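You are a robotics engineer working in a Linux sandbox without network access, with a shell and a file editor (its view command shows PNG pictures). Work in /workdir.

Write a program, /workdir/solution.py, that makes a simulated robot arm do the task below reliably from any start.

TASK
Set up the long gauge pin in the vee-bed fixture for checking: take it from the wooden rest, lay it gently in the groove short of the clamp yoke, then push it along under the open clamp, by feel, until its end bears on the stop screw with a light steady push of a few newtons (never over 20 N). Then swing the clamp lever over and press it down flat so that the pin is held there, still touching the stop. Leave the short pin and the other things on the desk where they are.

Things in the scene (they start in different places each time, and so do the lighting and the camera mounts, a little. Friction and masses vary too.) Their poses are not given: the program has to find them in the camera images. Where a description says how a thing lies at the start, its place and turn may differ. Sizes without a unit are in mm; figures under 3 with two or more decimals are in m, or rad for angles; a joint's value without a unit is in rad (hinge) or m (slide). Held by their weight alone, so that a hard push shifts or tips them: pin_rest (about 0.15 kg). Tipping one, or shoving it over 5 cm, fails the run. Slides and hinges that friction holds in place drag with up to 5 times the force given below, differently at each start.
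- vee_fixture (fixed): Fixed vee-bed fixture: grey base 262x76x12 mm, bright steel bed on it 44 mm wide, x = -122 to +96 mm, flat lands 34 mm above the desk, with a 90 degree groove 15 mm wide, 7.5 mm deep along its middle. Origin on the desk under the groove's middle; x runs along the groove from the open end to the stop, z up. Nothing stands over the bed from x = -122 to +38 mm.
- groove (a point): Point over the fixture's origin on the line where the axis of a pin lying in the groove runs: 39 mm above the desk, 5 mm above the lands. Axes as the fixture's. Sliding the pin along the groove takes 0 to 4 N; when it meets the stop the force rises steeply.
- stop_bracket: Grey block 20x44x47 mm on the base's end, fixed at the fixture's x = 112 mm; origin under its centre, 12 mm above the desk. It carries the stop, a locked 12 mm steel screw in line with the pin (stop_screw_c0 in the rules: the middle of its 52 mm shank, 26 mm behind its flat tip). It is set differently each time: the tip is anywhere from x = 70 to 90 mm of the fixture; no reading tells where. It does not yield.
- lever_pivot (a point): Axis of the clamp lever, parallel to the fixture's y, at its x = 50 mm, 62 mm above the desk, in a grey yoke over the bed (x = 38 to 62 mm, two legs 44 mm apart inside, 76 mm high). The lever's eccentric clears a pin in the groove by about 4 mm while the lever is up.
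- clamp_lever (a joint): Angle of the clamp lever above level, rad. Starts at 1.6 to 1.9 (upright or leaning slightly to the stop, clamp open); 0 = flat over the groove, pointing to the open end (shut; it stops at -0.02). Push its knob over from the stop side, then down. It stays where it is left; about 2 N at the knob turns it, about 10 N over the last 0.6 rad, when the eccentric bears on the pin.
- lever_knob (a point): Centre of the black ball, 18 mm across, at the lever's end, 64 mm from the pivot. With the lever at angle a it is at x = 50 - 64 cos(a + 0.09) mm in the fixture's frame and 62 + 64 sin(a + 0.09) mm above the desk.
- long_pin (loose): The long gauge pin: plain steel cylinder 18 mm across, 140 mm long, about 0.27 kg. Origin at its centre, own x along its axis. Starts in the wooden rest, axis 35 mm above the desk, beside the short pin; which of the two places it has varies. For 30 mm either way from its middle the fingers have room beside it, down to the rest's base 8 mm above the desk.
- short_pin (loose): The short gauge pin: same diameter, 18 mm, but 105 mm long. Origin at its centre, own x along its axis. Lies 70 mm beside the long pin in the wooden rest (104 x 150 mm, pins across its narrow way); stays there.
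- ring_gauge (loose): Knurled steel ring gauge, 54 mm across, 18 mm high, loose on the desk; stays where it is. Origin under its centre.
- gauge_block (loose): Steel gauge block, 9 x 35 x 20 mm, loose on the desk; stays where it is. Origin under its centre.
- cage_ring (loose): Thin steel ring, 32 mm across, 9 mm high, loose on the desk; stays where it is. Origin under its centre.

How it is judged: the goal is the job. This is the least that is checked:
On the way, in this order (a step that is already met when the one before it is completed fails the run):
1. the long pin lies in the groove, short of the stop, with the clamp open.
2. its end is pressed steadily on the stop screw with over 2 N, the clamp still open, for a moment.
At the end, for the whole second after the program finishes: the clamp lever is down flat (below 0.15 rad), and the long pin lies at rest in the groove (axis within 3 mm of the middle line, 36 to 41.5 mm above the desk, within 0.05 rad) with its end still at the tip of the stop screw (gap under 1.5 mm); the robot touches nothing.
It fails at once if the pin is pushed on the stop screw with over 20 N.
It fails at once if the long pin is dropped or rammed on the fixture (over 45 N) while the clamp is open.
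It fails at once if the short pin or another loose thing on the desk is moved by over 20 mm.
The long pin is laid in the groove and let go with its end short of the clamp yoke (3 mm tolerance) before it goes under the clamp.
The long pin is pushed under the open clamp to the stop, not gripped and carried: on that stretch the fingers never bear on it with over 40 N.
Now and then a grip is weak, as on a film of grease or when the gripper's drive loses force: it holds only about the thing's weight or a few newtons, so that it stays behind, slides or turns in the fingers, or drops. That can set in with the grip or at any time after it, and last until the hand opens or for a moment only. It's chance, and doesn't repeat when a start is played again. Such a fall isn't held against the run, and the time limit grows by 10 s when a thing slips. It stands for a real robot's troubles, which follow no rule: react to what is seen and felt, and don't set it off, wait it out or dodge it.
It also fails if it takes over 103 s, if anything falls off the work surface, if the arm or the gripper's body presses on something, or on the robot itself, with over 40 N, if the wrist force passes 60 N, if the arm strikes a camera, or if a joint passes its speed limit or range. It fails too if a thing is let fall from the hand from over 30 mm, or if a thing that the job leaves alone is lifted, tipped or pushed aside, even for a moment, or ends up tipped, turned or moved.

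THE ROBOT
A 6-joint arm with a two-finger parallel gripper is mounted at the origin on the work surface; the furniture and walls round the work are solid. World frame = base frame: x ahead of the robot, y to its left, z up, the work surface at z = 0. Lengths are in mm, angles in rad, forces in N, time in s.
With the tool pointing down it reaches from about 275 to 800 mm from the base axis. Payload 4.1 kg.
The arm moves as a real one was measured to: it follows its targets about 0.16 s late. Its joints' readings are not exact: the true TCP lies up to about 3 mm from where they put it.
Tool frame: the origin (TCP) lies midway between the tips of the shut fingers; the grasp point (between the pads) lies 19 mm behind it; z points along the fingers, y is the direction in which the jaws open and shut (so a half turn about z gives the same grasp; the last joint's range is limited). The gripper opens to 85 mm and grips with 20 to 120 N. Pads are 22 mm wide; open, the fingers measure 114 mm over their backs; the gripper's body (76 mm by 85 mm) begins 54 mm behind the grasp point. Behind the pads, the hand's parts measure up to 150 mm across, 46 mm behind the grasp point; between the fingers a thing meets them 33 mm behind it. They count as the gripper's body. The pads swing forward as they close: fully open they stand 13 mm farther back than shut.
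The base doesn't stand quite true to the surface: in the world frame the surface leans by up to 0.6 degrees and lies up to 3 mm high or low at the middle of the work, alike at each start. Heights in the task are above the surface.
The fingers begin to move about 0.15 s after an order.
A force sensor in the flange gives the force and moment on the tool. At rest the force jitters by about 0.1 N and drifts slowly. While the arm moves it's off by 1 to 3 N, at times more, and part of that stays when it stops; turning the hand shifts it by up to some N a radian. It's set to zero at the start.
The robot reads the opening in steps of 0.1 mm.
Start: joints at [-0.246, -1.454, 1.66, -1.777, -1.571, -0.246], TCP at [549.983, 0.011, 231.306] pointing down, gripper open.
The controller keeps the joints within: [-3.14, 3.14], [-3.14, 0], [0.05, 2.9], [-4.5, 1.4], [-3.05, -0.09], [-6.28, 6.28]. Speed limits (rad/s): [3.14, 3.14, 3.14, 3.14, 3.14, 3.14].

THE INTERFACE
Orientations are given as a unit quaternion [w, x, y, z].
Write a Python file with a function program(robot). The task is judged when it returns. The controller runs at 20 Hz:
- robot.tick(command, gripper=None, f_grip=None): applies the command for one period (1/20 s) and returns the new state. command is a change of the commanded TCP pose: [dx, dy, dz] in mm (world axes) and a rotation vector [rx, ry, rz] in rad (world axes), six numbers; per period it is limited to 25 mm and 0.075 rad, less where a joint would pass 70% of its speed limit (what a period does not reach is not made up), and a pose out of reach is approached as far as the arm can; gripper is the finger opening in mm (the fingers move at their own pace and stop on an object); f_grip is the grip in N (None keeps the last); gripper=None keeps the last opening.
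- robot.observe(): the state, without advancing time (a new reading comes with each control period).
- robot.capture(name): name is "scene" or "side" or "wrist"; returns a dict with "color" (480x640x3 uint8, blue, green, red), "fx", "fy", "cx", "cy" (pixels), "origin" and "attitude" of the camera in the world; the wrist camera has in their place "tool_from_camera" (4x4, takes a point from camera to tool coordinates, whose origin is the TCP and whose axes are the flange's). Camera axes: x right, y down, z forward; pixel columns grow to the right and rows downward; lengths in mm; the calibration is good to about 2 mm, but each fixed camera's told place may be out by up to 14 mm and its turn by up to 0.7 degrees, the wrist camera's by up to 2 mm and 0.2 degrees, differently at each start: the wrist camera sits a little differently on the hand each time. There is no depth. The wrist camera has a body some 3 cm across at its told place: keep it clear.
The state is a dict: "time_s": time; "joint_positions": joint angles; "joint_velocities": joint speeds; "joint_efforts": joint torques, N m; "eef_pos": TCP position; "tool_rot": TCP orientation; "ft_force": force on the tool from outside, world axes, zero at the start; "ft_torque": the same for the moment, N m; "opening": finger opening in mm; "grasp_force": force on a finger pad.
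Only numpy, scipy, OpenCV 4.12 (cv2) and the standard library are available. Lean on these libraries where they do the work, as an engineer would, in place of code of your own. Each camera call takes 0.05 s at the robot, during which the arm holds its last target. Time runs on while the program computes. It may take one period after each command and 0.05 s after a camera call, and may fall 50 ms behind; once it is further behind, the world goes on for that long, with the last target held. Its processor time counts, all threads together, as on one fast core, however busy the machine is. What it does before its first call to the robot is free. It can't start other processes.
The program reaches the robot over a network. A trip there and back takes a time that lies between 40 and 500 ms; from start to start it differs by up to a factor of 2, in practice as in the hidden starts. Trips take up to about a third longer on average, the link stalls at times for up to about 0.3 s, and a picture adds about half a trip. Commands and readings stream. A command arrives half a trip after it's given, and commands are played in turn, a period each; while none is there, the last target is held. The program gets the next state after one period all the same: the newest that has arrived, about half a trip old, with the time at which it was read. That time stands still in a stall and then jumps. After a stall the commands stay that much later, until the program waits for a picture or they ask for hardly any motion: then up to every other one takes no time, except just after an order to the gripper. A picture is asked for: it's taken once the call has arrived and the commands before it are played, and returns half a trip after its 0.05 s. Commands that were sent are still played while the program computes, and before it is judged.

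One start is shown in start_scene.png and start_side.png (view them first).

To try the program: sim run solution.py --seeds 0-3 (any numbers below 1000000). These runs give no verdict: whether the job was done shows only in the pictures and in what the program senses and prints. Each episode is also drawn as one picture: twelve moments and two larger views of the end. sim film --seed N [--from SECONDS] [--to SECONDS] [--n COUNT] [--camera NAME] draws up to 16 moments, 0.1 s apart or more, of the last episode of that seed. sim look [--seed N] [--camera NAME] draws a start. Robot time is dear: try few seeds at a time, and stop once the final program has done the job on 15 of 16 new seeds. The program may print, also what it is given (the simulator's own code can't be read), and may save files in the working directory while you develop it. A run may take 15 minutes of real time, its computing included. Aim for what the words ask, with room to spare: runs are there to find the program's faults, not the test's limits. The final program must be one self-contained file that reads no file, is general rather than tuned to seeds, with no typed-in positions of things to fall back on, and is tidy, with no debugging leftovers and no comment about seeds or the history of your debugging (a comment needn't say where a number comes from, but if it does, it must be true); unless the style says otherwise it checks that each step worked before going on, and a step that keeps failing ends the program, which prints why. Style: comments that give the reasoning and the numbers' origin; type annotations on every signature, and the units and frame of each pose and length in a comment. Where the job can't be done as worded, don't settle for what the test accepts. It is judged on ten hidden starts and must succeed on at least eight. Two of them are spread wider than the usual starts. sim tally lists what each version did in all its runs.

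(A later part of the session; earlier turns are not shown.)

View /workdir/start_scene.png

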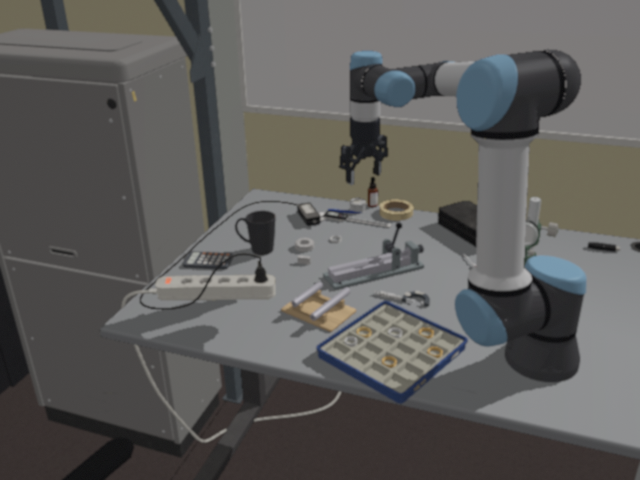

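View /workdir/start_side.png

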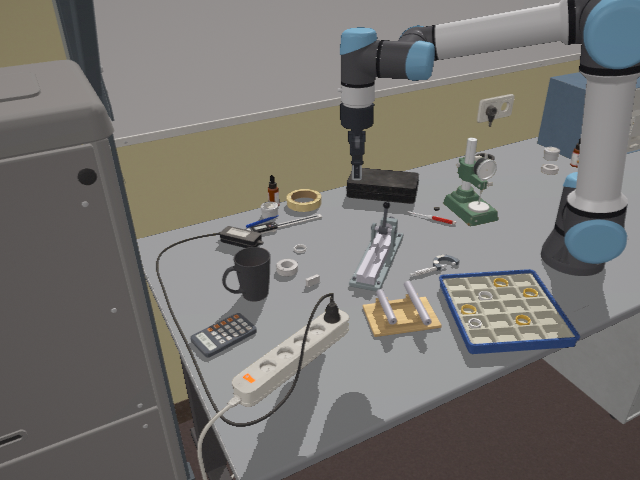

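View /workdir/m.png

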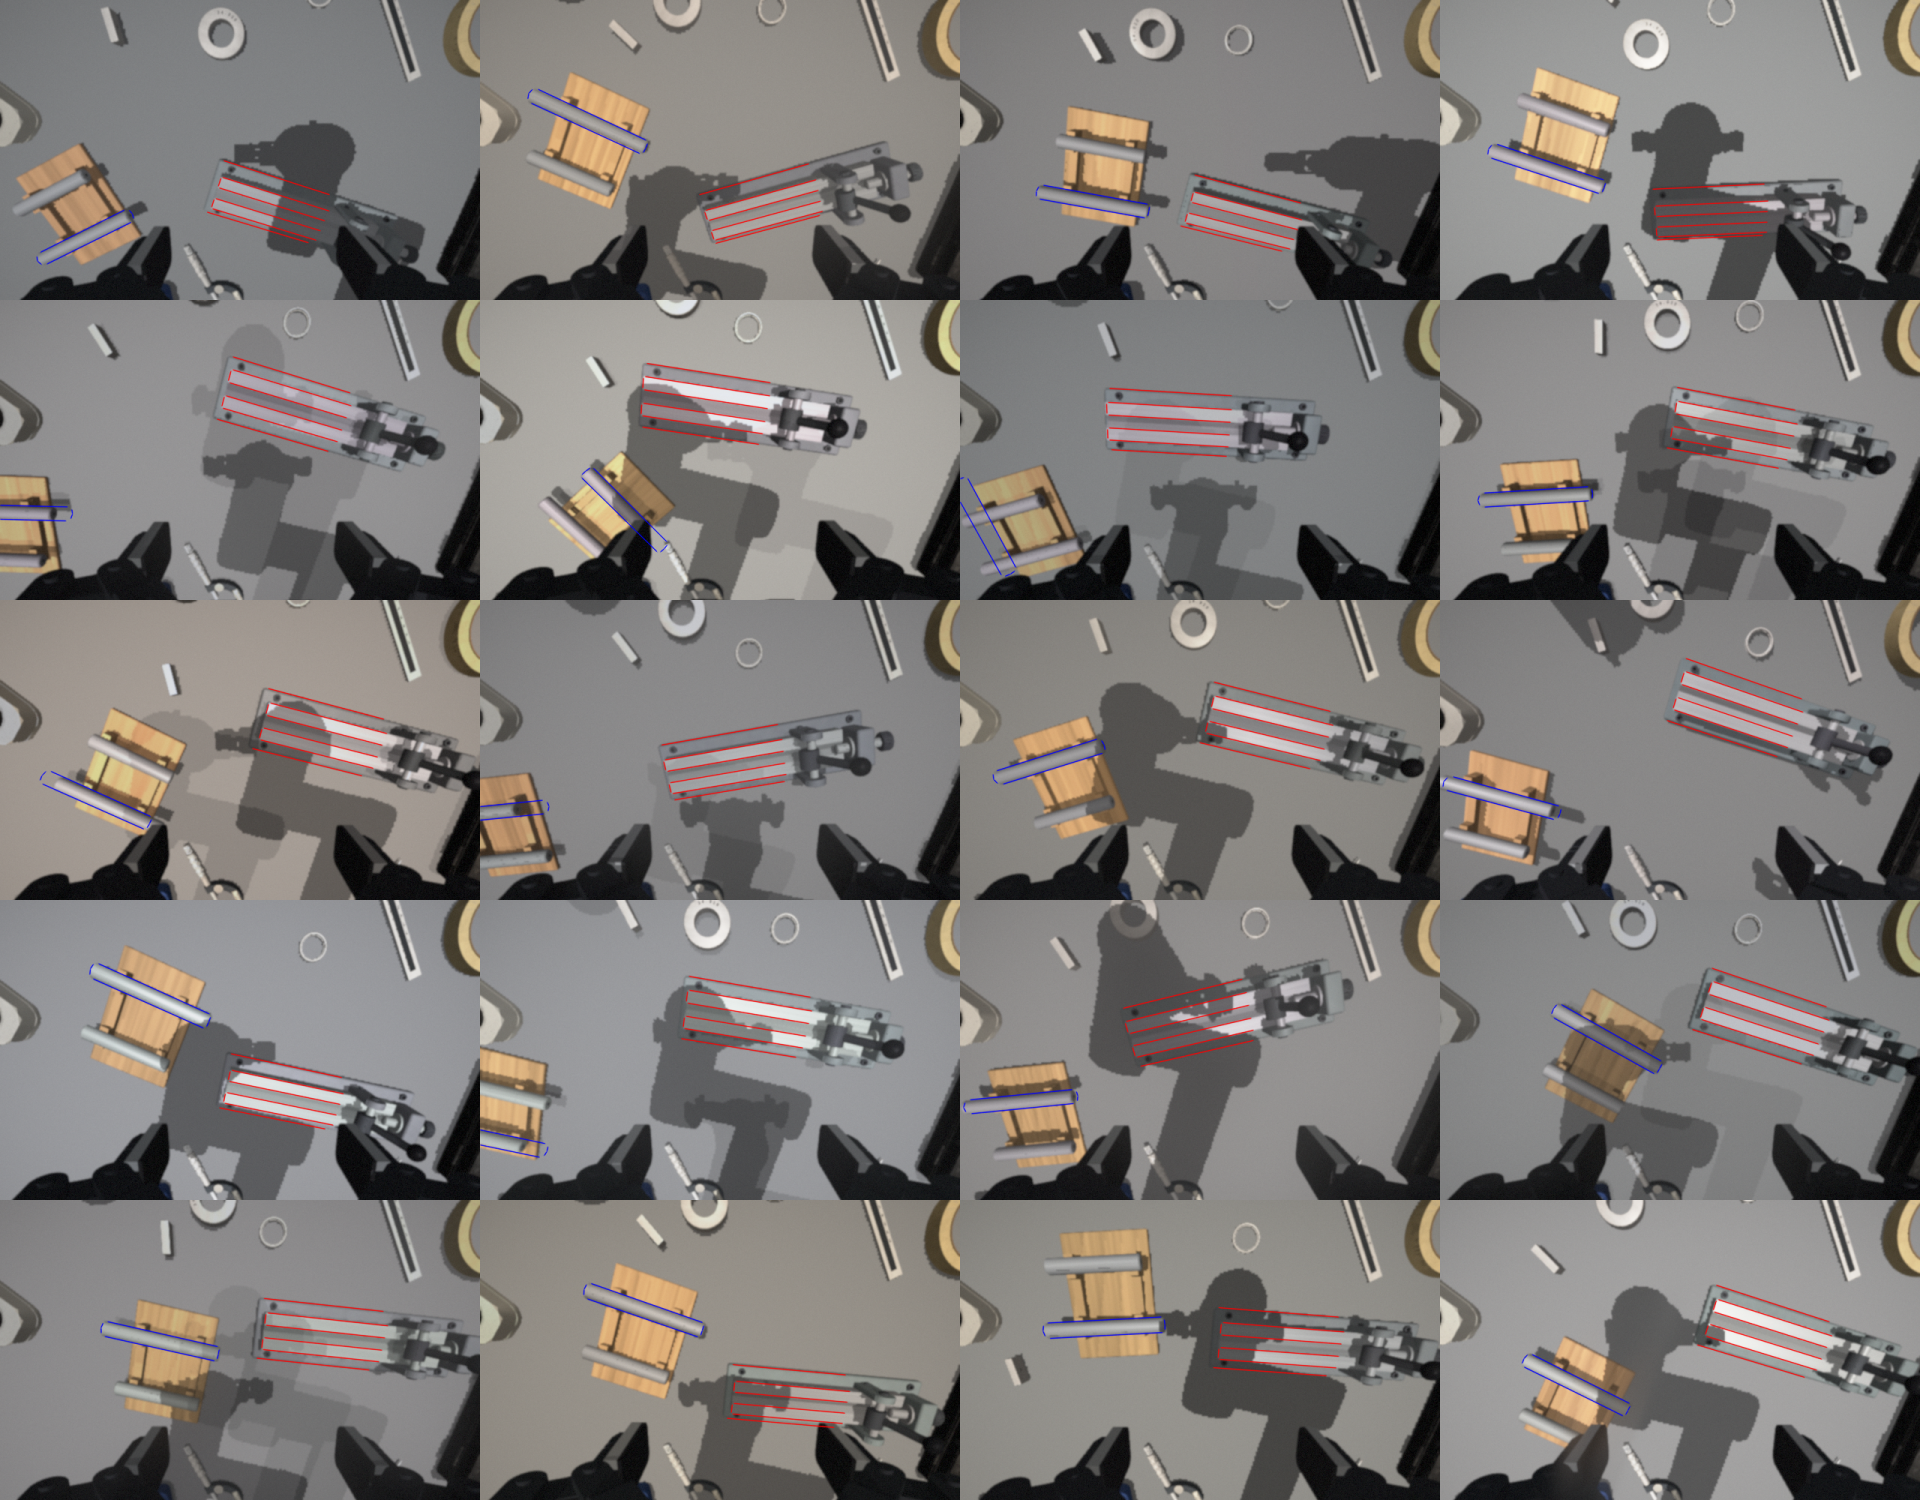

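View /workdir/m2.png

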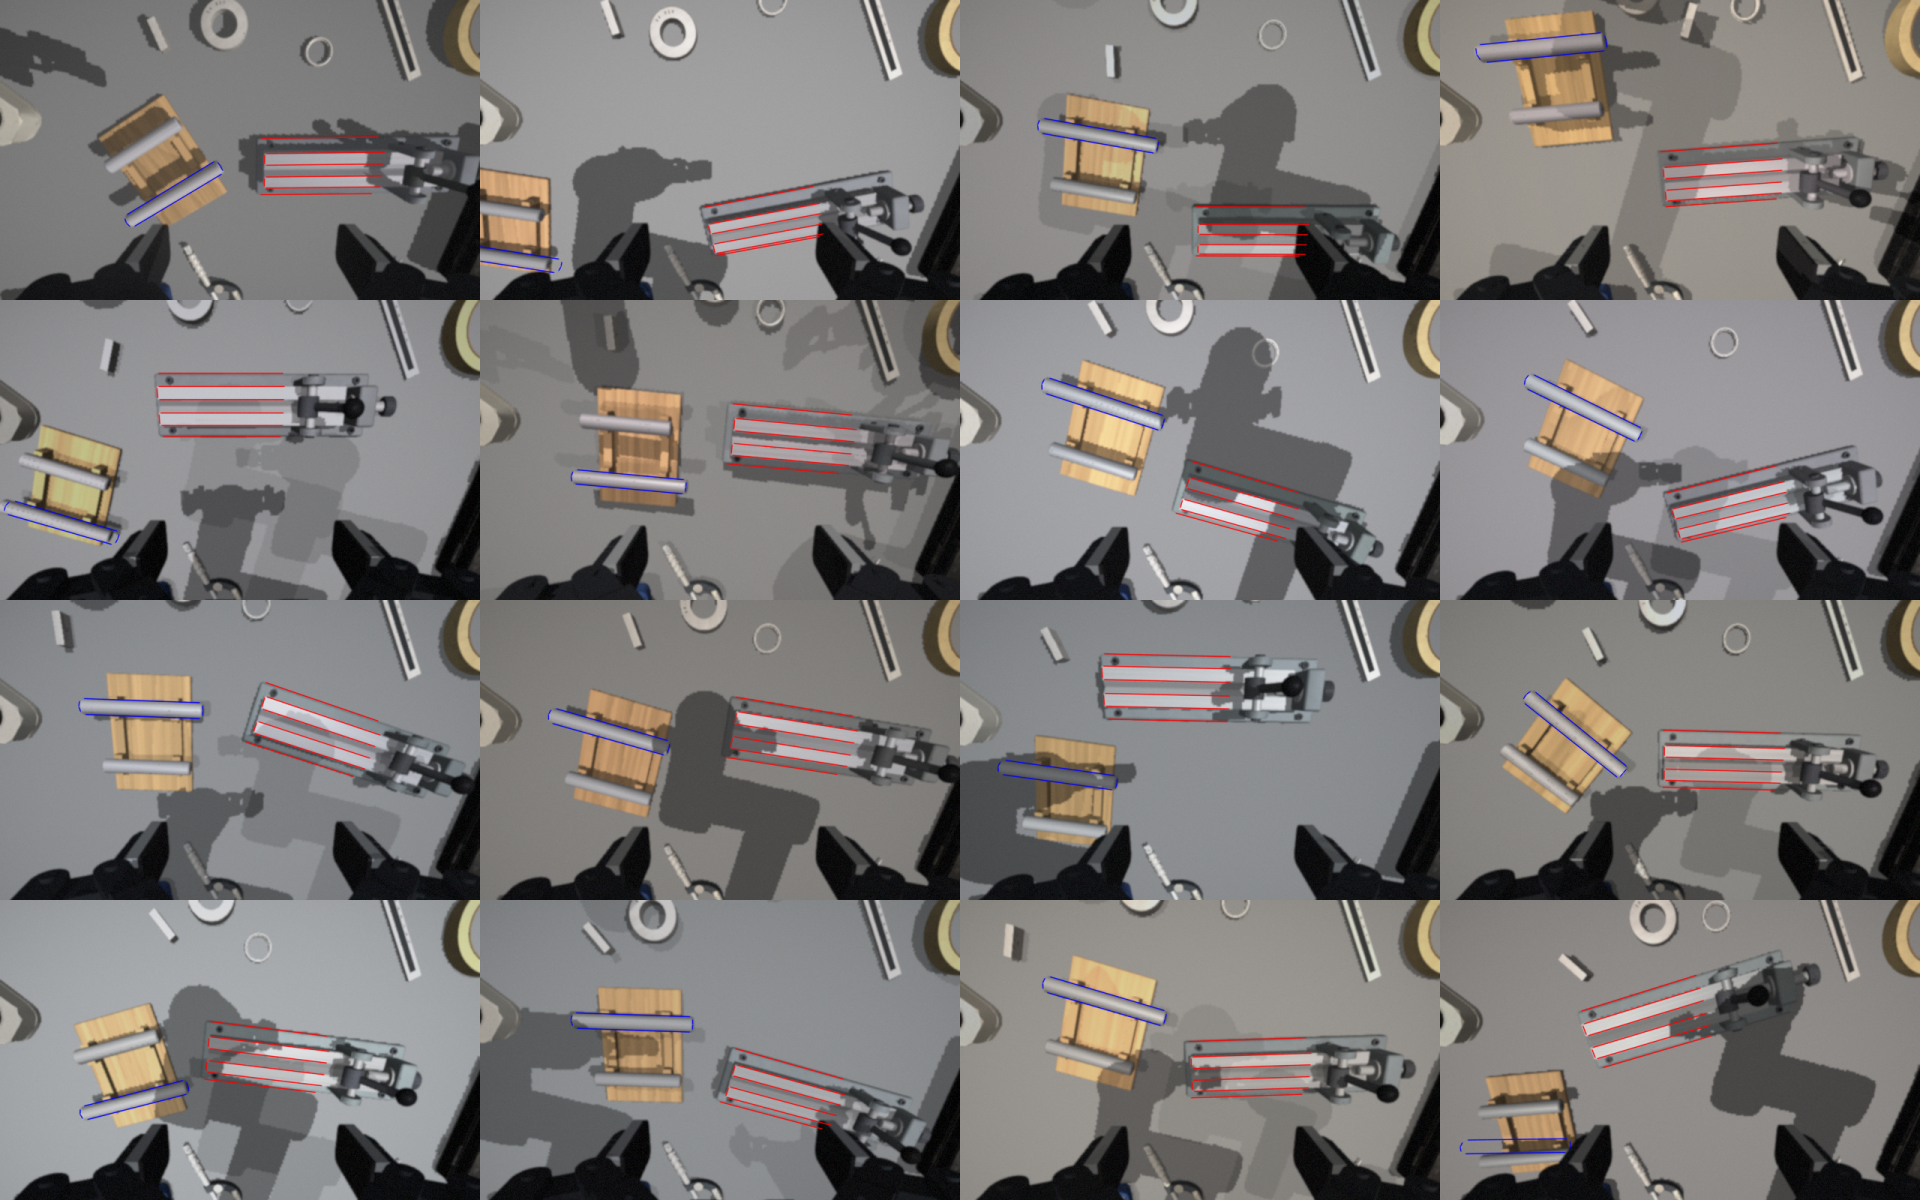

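```bash
cd /workdir; sed -i 's/^TIP_OUT,TIP_BACK,TIP_X=.*/TIP_OUT,TIP_BACK,TIP_X=0.0,14.15,9.83/' vis.py; cat > exp_tail.py <<'E'

import pickle,os,time
DOWN=np.diag([1.,-1.,-1.,1.])
def tool_pose(s):
    m=np.eye(4); m[:3,:3]=Rotation.from_quat(s['tool_rot'],scalar_first=True).as_matrix(); m[:3,3]=s['eef_pos']; return m
class Arm:
    def __init__(s,robot):
        s.robot=robot; s.state=robot.observe(); s.target=tool_pose(s.state); s.log=[]; s.tag=''; s.shots=[]
    def step(s,goal=None,opening=None,grip=None):
        goal=s.target if goal is None else goal
        d=np.append(goal[:3,3]-s.target[:3,3],Rotation.from_matrix(goal[:3,:3]@s.target[:3,:3].T).as_rotvec())
        s.state=s.robot.tick(d.tolist(),gripper=opening,f_grip=grip); s.target=goal.copy(); s.log.append((s.tag,goal[:3,3].copy(),s.state))
    def move(s,goal,speed=250.):
        a=s.target.copy(); rv=Rotation.from_matrix(goal[:3,:3]@a[:3,:3].T).as_rotvec(); d=goal[:3,3]-a[:3,3]; L=np.linalg.norm(d)
        T=max(np.pi/2*L/speed,np.pi/2*np.linalg.norm(rv)/1.3,np.sqrt(5*L/1000),.1); n=int(np.ceil(T*20))
        for u in (1-np.cos(np.linspace(0,np.pi,n+1)[1:]))/2:
            m=np.eye(4); m[:3,:3]=Rotation.from_rotvec(rv*u).as_matrix()@a[:3,:3]; m[:3,3]=a[:3,3]+u*d; s.step(m)
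    def settle(s):
        for i in range(40):
            s.step()
            if np.linalg.norm(s.state['eef_pos']-s.target[:3,3])<.15 and np.abs(s.state['joint_velocities']).max()<.006: break
    def wait(s,n):
        f=[]
        for i in range(n): s.step(); f.append(s.state['ft_force'])
        return np.mean(f,0)
    def shot(s):
        s.settle(); c=s.robot.capture('wrist'); s.state=s.robot.observe(); s.shots.append((s.tag,c,s.state)); return c,tool_pose(s.state)
    def creep(s,d,v,dist,thr,hold=15):
        s.settle(); f0=s.wait(5); a=s.target.copy(); x=0
        while x<dist:
            x+=v/20; g=a.copy(); g[:3,3]+=d*x; s.step(g)
            if -(s.state['ft_force']-f0)@d>thr: break
        p=s.state['eef_pos'].copy(); f=s.wait(hold); print(s.tag,'creep',x,p,np.round(f-f0,2)); return p
    def grip(s,o,f=None,n=20):
        s.step(None,o,f); s.wait(n)
def at(F,p): return pose(apply(F,p),yaw_of(F))@DOWN
def program(robot):
  A=Arm(robot)
  try:
    c,t=A.shot(); mount,_=fit_mount(c,A.state['opening']); V=[View(c,t,mount)]; print('mount',mount[:3,3]-c['tool_from_camera'][:3,3])
    g=A.target.copy(); g[:3,3]+=[-45,0,110]; A.move(g)
    def look():
        c,t=A.shot(); print('mount',fit_mount(c,A.state['opening'])[0][:3,3]-c['tool_from_camera'][:3,3]); return View(c,t,mount)
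    V.append(look()); F=search_fixture(V); F=fit_fixture(F,V)[0]; mis,rest=search_rest(V[1],F[2,3]); print(F[:3,3],rest[:3,3],mis)
    FV=[]
    for p in([-60,50,170],[-60,-30,150],[-42,0,100]):
        A.move(at(F,p)); FV.append(look())
    F,sup,dev=fit_fixture(F,FV); print('F',F[:3,3],Rotation.from_matrix(F[:3,:3]).as_euler('ZYX'),sup,dev)
    A.tag='land'; A.step(None,0.,20.); A.move(at(F,[-60,12,70]));A.wait(15); A.move(at(F,[-60,12,39])); p=A.creep(np.array([0,0,-1.]),1.,10,3); print('land',apply(np.linalg.inv(F),p))
    A.tag='go';A.move(at(F,[-60,0,140])); A.step(None,85.)
    if rest[:3,0]@F[:3,0]<0: rest=rest@pose(np.zeros(3),np.pi)
    side=-np.sign(rest[:3,1]@rest[:3,3])
    A.move(at(rest,[-30,side*70,150])); PV=[look()]; print(search_rest(PV[0],F[2,3])[0])
    P,lead=search_pins(rest,PV+V[1:]); print('lead',lead)
    A.move(at(P,[-20,-side*10,95])); PV.append(look())
    A.move(at(P,[0,0,60])); PV.append(look())
    P,sup,dev=fit_pin(P,PV,np.array([5,5,4,.05,.007,1e-3])); print('P',P[:3,3],Rotation.from_matrix(P[:3,:3]).as_euler('ZYX'),sup,dev)
    A.tag='pintop'; A.grip(0.,20.,25); A.move(at(P,[0,0,14])); p=A.creep(np.array([0,0,-1.]),1.,10,2.5); print('pintop',apply(np.linalg.inv(P),p))
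    A.tag='grip'; A.move(at(P,[0,0,25])); A.grip(42.); A.move(at(P,[0,0,-3.5]),80); A.settle(); A.wait(5); A.grip(0.,60.,25); A.shot()
    A.tag='lift'; A.move(at(P,[0,0,45]),100); A.shot(); A.wait(5)
    A.tag='carry'; A.move(at(F,[-42,0,80]),200); A.shot(); A.move(at(F,[-42,0,40]),80)
    A.tag='place'; p=A.creep(np.array([0,0,-1.]),1.,8,3); print('place',apply(np.linalg.inv(F),p))
    A.tag='rel'; A.grip(40.); A.step(None,85.); A.move(at(F,[-42,0,100])); look()
    A.grip(0.,20.,25); A.move(at(F,[-130,0,70])); A.move(at(F,[-130,0,37]),80); A.settle(); A.wait(5)
    A.tag='push'; A.move(at(F,[-85,0,37]),20)
    A.tag='stop'; p=A.creep(F[:3,0],1.2,28,3,20); print('stop',apply(np.linalg.inv(F),p))
    A.tag='end'; q=apply(np.linalg.inv(F),p); A.move(at(F,q-[8,0,0]),30); A.move(at(F,q+[-8,0,80])); A.grip(85.); A.move(at(F,[-10,0,150])); look()
  finally:
    pickle.dump((A.log,A.shots,locals().get('F'),locals().get('P')),open(f'data/e{len(os.listdir("data")):03d}_{os.getpid()}.pkl','wb'))
E
cat vis.py exp_tail.py > exp.py; sim run exp.py --seeds 0-1; ls data
```

```text
seed 0: ran (89.5 s, 1.3 s of it while the program computed)
  peaks (forces smoothed over 0.04 s; joint_speed as a share of its limit): {'wrist_N': 9.64, 'joint_speed': 0.39}
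  printed:
    mount [ 1.25474761 -0.43848908  0.03677846]
    mount [ 0.964865   -0.49357695  0.2086182 ]
    [470.47140655 -77.6791978    4.90741636] [477.059021   230.6849823    4.90741636] 11.660121432750815
    mount [ 1.03624595 -0.53081136  0.34159136]
    mount [ 1.03081356 -0.52766975  0.35391201]
    mount [ 1.06434428 -0.53034064  0.33760838]
    F [469.48811729 -78.89918052   4.69966211] [-1.88895335  0.00333642 -0.00645441] 100.6904296875 [0.198351   0.15266405 0.32543742 0.00075624 0.00419038 0.00439923]
    land creep 5.649999999999988 [499.84987016 -25.85564575  38.49661578] [-3.98  1.03  7.43]
    land [-59.99155549  12.02800346  33.67531884]
    mount [ 0.98647056 -0.51883297  0.31072275]
    3.487872854105088
    lead 0.9014573124597276
    mount [ 1.2234196  -0.43940338 -0.05918942]
    mount [ 1.10244793 -0.63735121  0.03965832]
    P [446.32302351 210.64548898  40.63391788] [-1.10307977e+00  6.08374831e-03 -9.53763601e-09] 64.30819702148438 [0.09705089 0.04203568 0.32261098 0.00118885 0.00498161 0.001     ]
    pintop creep 5.699999999999988 [446.41839915 210.58910674  49.26568335] [-1.49 -0.18  4.93]
    pintop [0.04081194 0.05971233 8.63217351]
    place creep 4.199999999999993 [482.71100519 -39.15037739  40.81285863] [-3.77  1.02  7.92]
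    place [-42.0105458   -0.10699457  35.97329108]
    mount [ 0.95820649 -0.52588692  0.30830785]
    stop creep 23.879999999999875 [489.07604458 -20.38346559  41.95668706] [2.18 4.89 0.06]
    stop [-6.18304088e+01  6.10448819e-02  3.70521054e+01]
    mount [ 0.9630498  -0.53055523  0.32578633]
seed 1: ran (82.47 s, 1.04 s of it while the program computed)
  peaks (forces smoothed over 0.04 s; joint_speed as a share of its limit): {'wrist_N': 13.02, 'joint_speed': 0.38}
  printed:
    mount [ 0.81506003  1.43128486 -0.07149147]
    mount [ 0.75800005  1.42554162 -0.07909311]
    [497.36622998 -97.59422519   5.13240636] [564.84283447 172.75204468   5.13240636] 4.16131703658891
    mount [0.68703691 1.43784314 0.01898463]
    mount [0.69985932 1.44968621 0.02368631]
    mount [0.67296658 1.45894842 0.00863177]
    F [497.10500064 -99.44445948   5.07067036] [-1.28299302e+00 -9.37297708e-04 -3.29393256e-03] 108.81151580810547 [0.20692012 0.13559721 0.27607665 0.0007119  0.00421794 0.003983  ]
    land creep 5.949999999999987 [491.72540538 -38.45610078  38.49205416] [-5.38  1.25  9.96]
    land [-59.97551744  12.04266687  33.51746291]
    mount [ 0.70651174  1.47352394 -0.10241507]
    3.4566241596150955
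    lead 0.5834940549518914
    mount [ 0.69399825  1.4644742  -0.06713922]
    mount [ 0.69101534  1.46244548 -0.08453122]
    P [595.46774683 158.7173259   39.76134741] [-2.00755342e+00 -6.05354938e-03 -9.30273458e-08] 55.59481430053711 [0.12254269 0.04901764 0.23338521 0.0013905  0.00481548 0.001     ]
    pintop creep 4.99999999999999 [595.57810157 158.7750915   49.24788029] [-1.82 -0.19  4.72]
    pintop [-0.04159478  0.07555963  9.48695851]
    place creep 5.449999999999989 [485.27946628 -59.05887303  39.88399567] [-3.15  1.2   8.51]
    place [-4.20485041e+01  9.36047676e-03  3.48529725e+01]
    mount [ 0.58592621  1.46978825 -0.0595862 ]
    stop creep 13.440000000000023 [476.69194046 -30.09606195  41.94489816] [-2.35  5.22  2.84]
    stop [-7.22556612e+01 -1.08449359e-02  3.69421338e+01]
    mount [ 0.62123676  1.45190671 -0.01476837]
seed 0 drawn, picture: /workdir/pics/film_4_0.png
seed 1 drawn, picture: /workdir/pics/film_4_1.png
2 run
e002_1555.pkl
e003_1554.pkl
p15650211_0.pkl
p15651150_1.pkl
```

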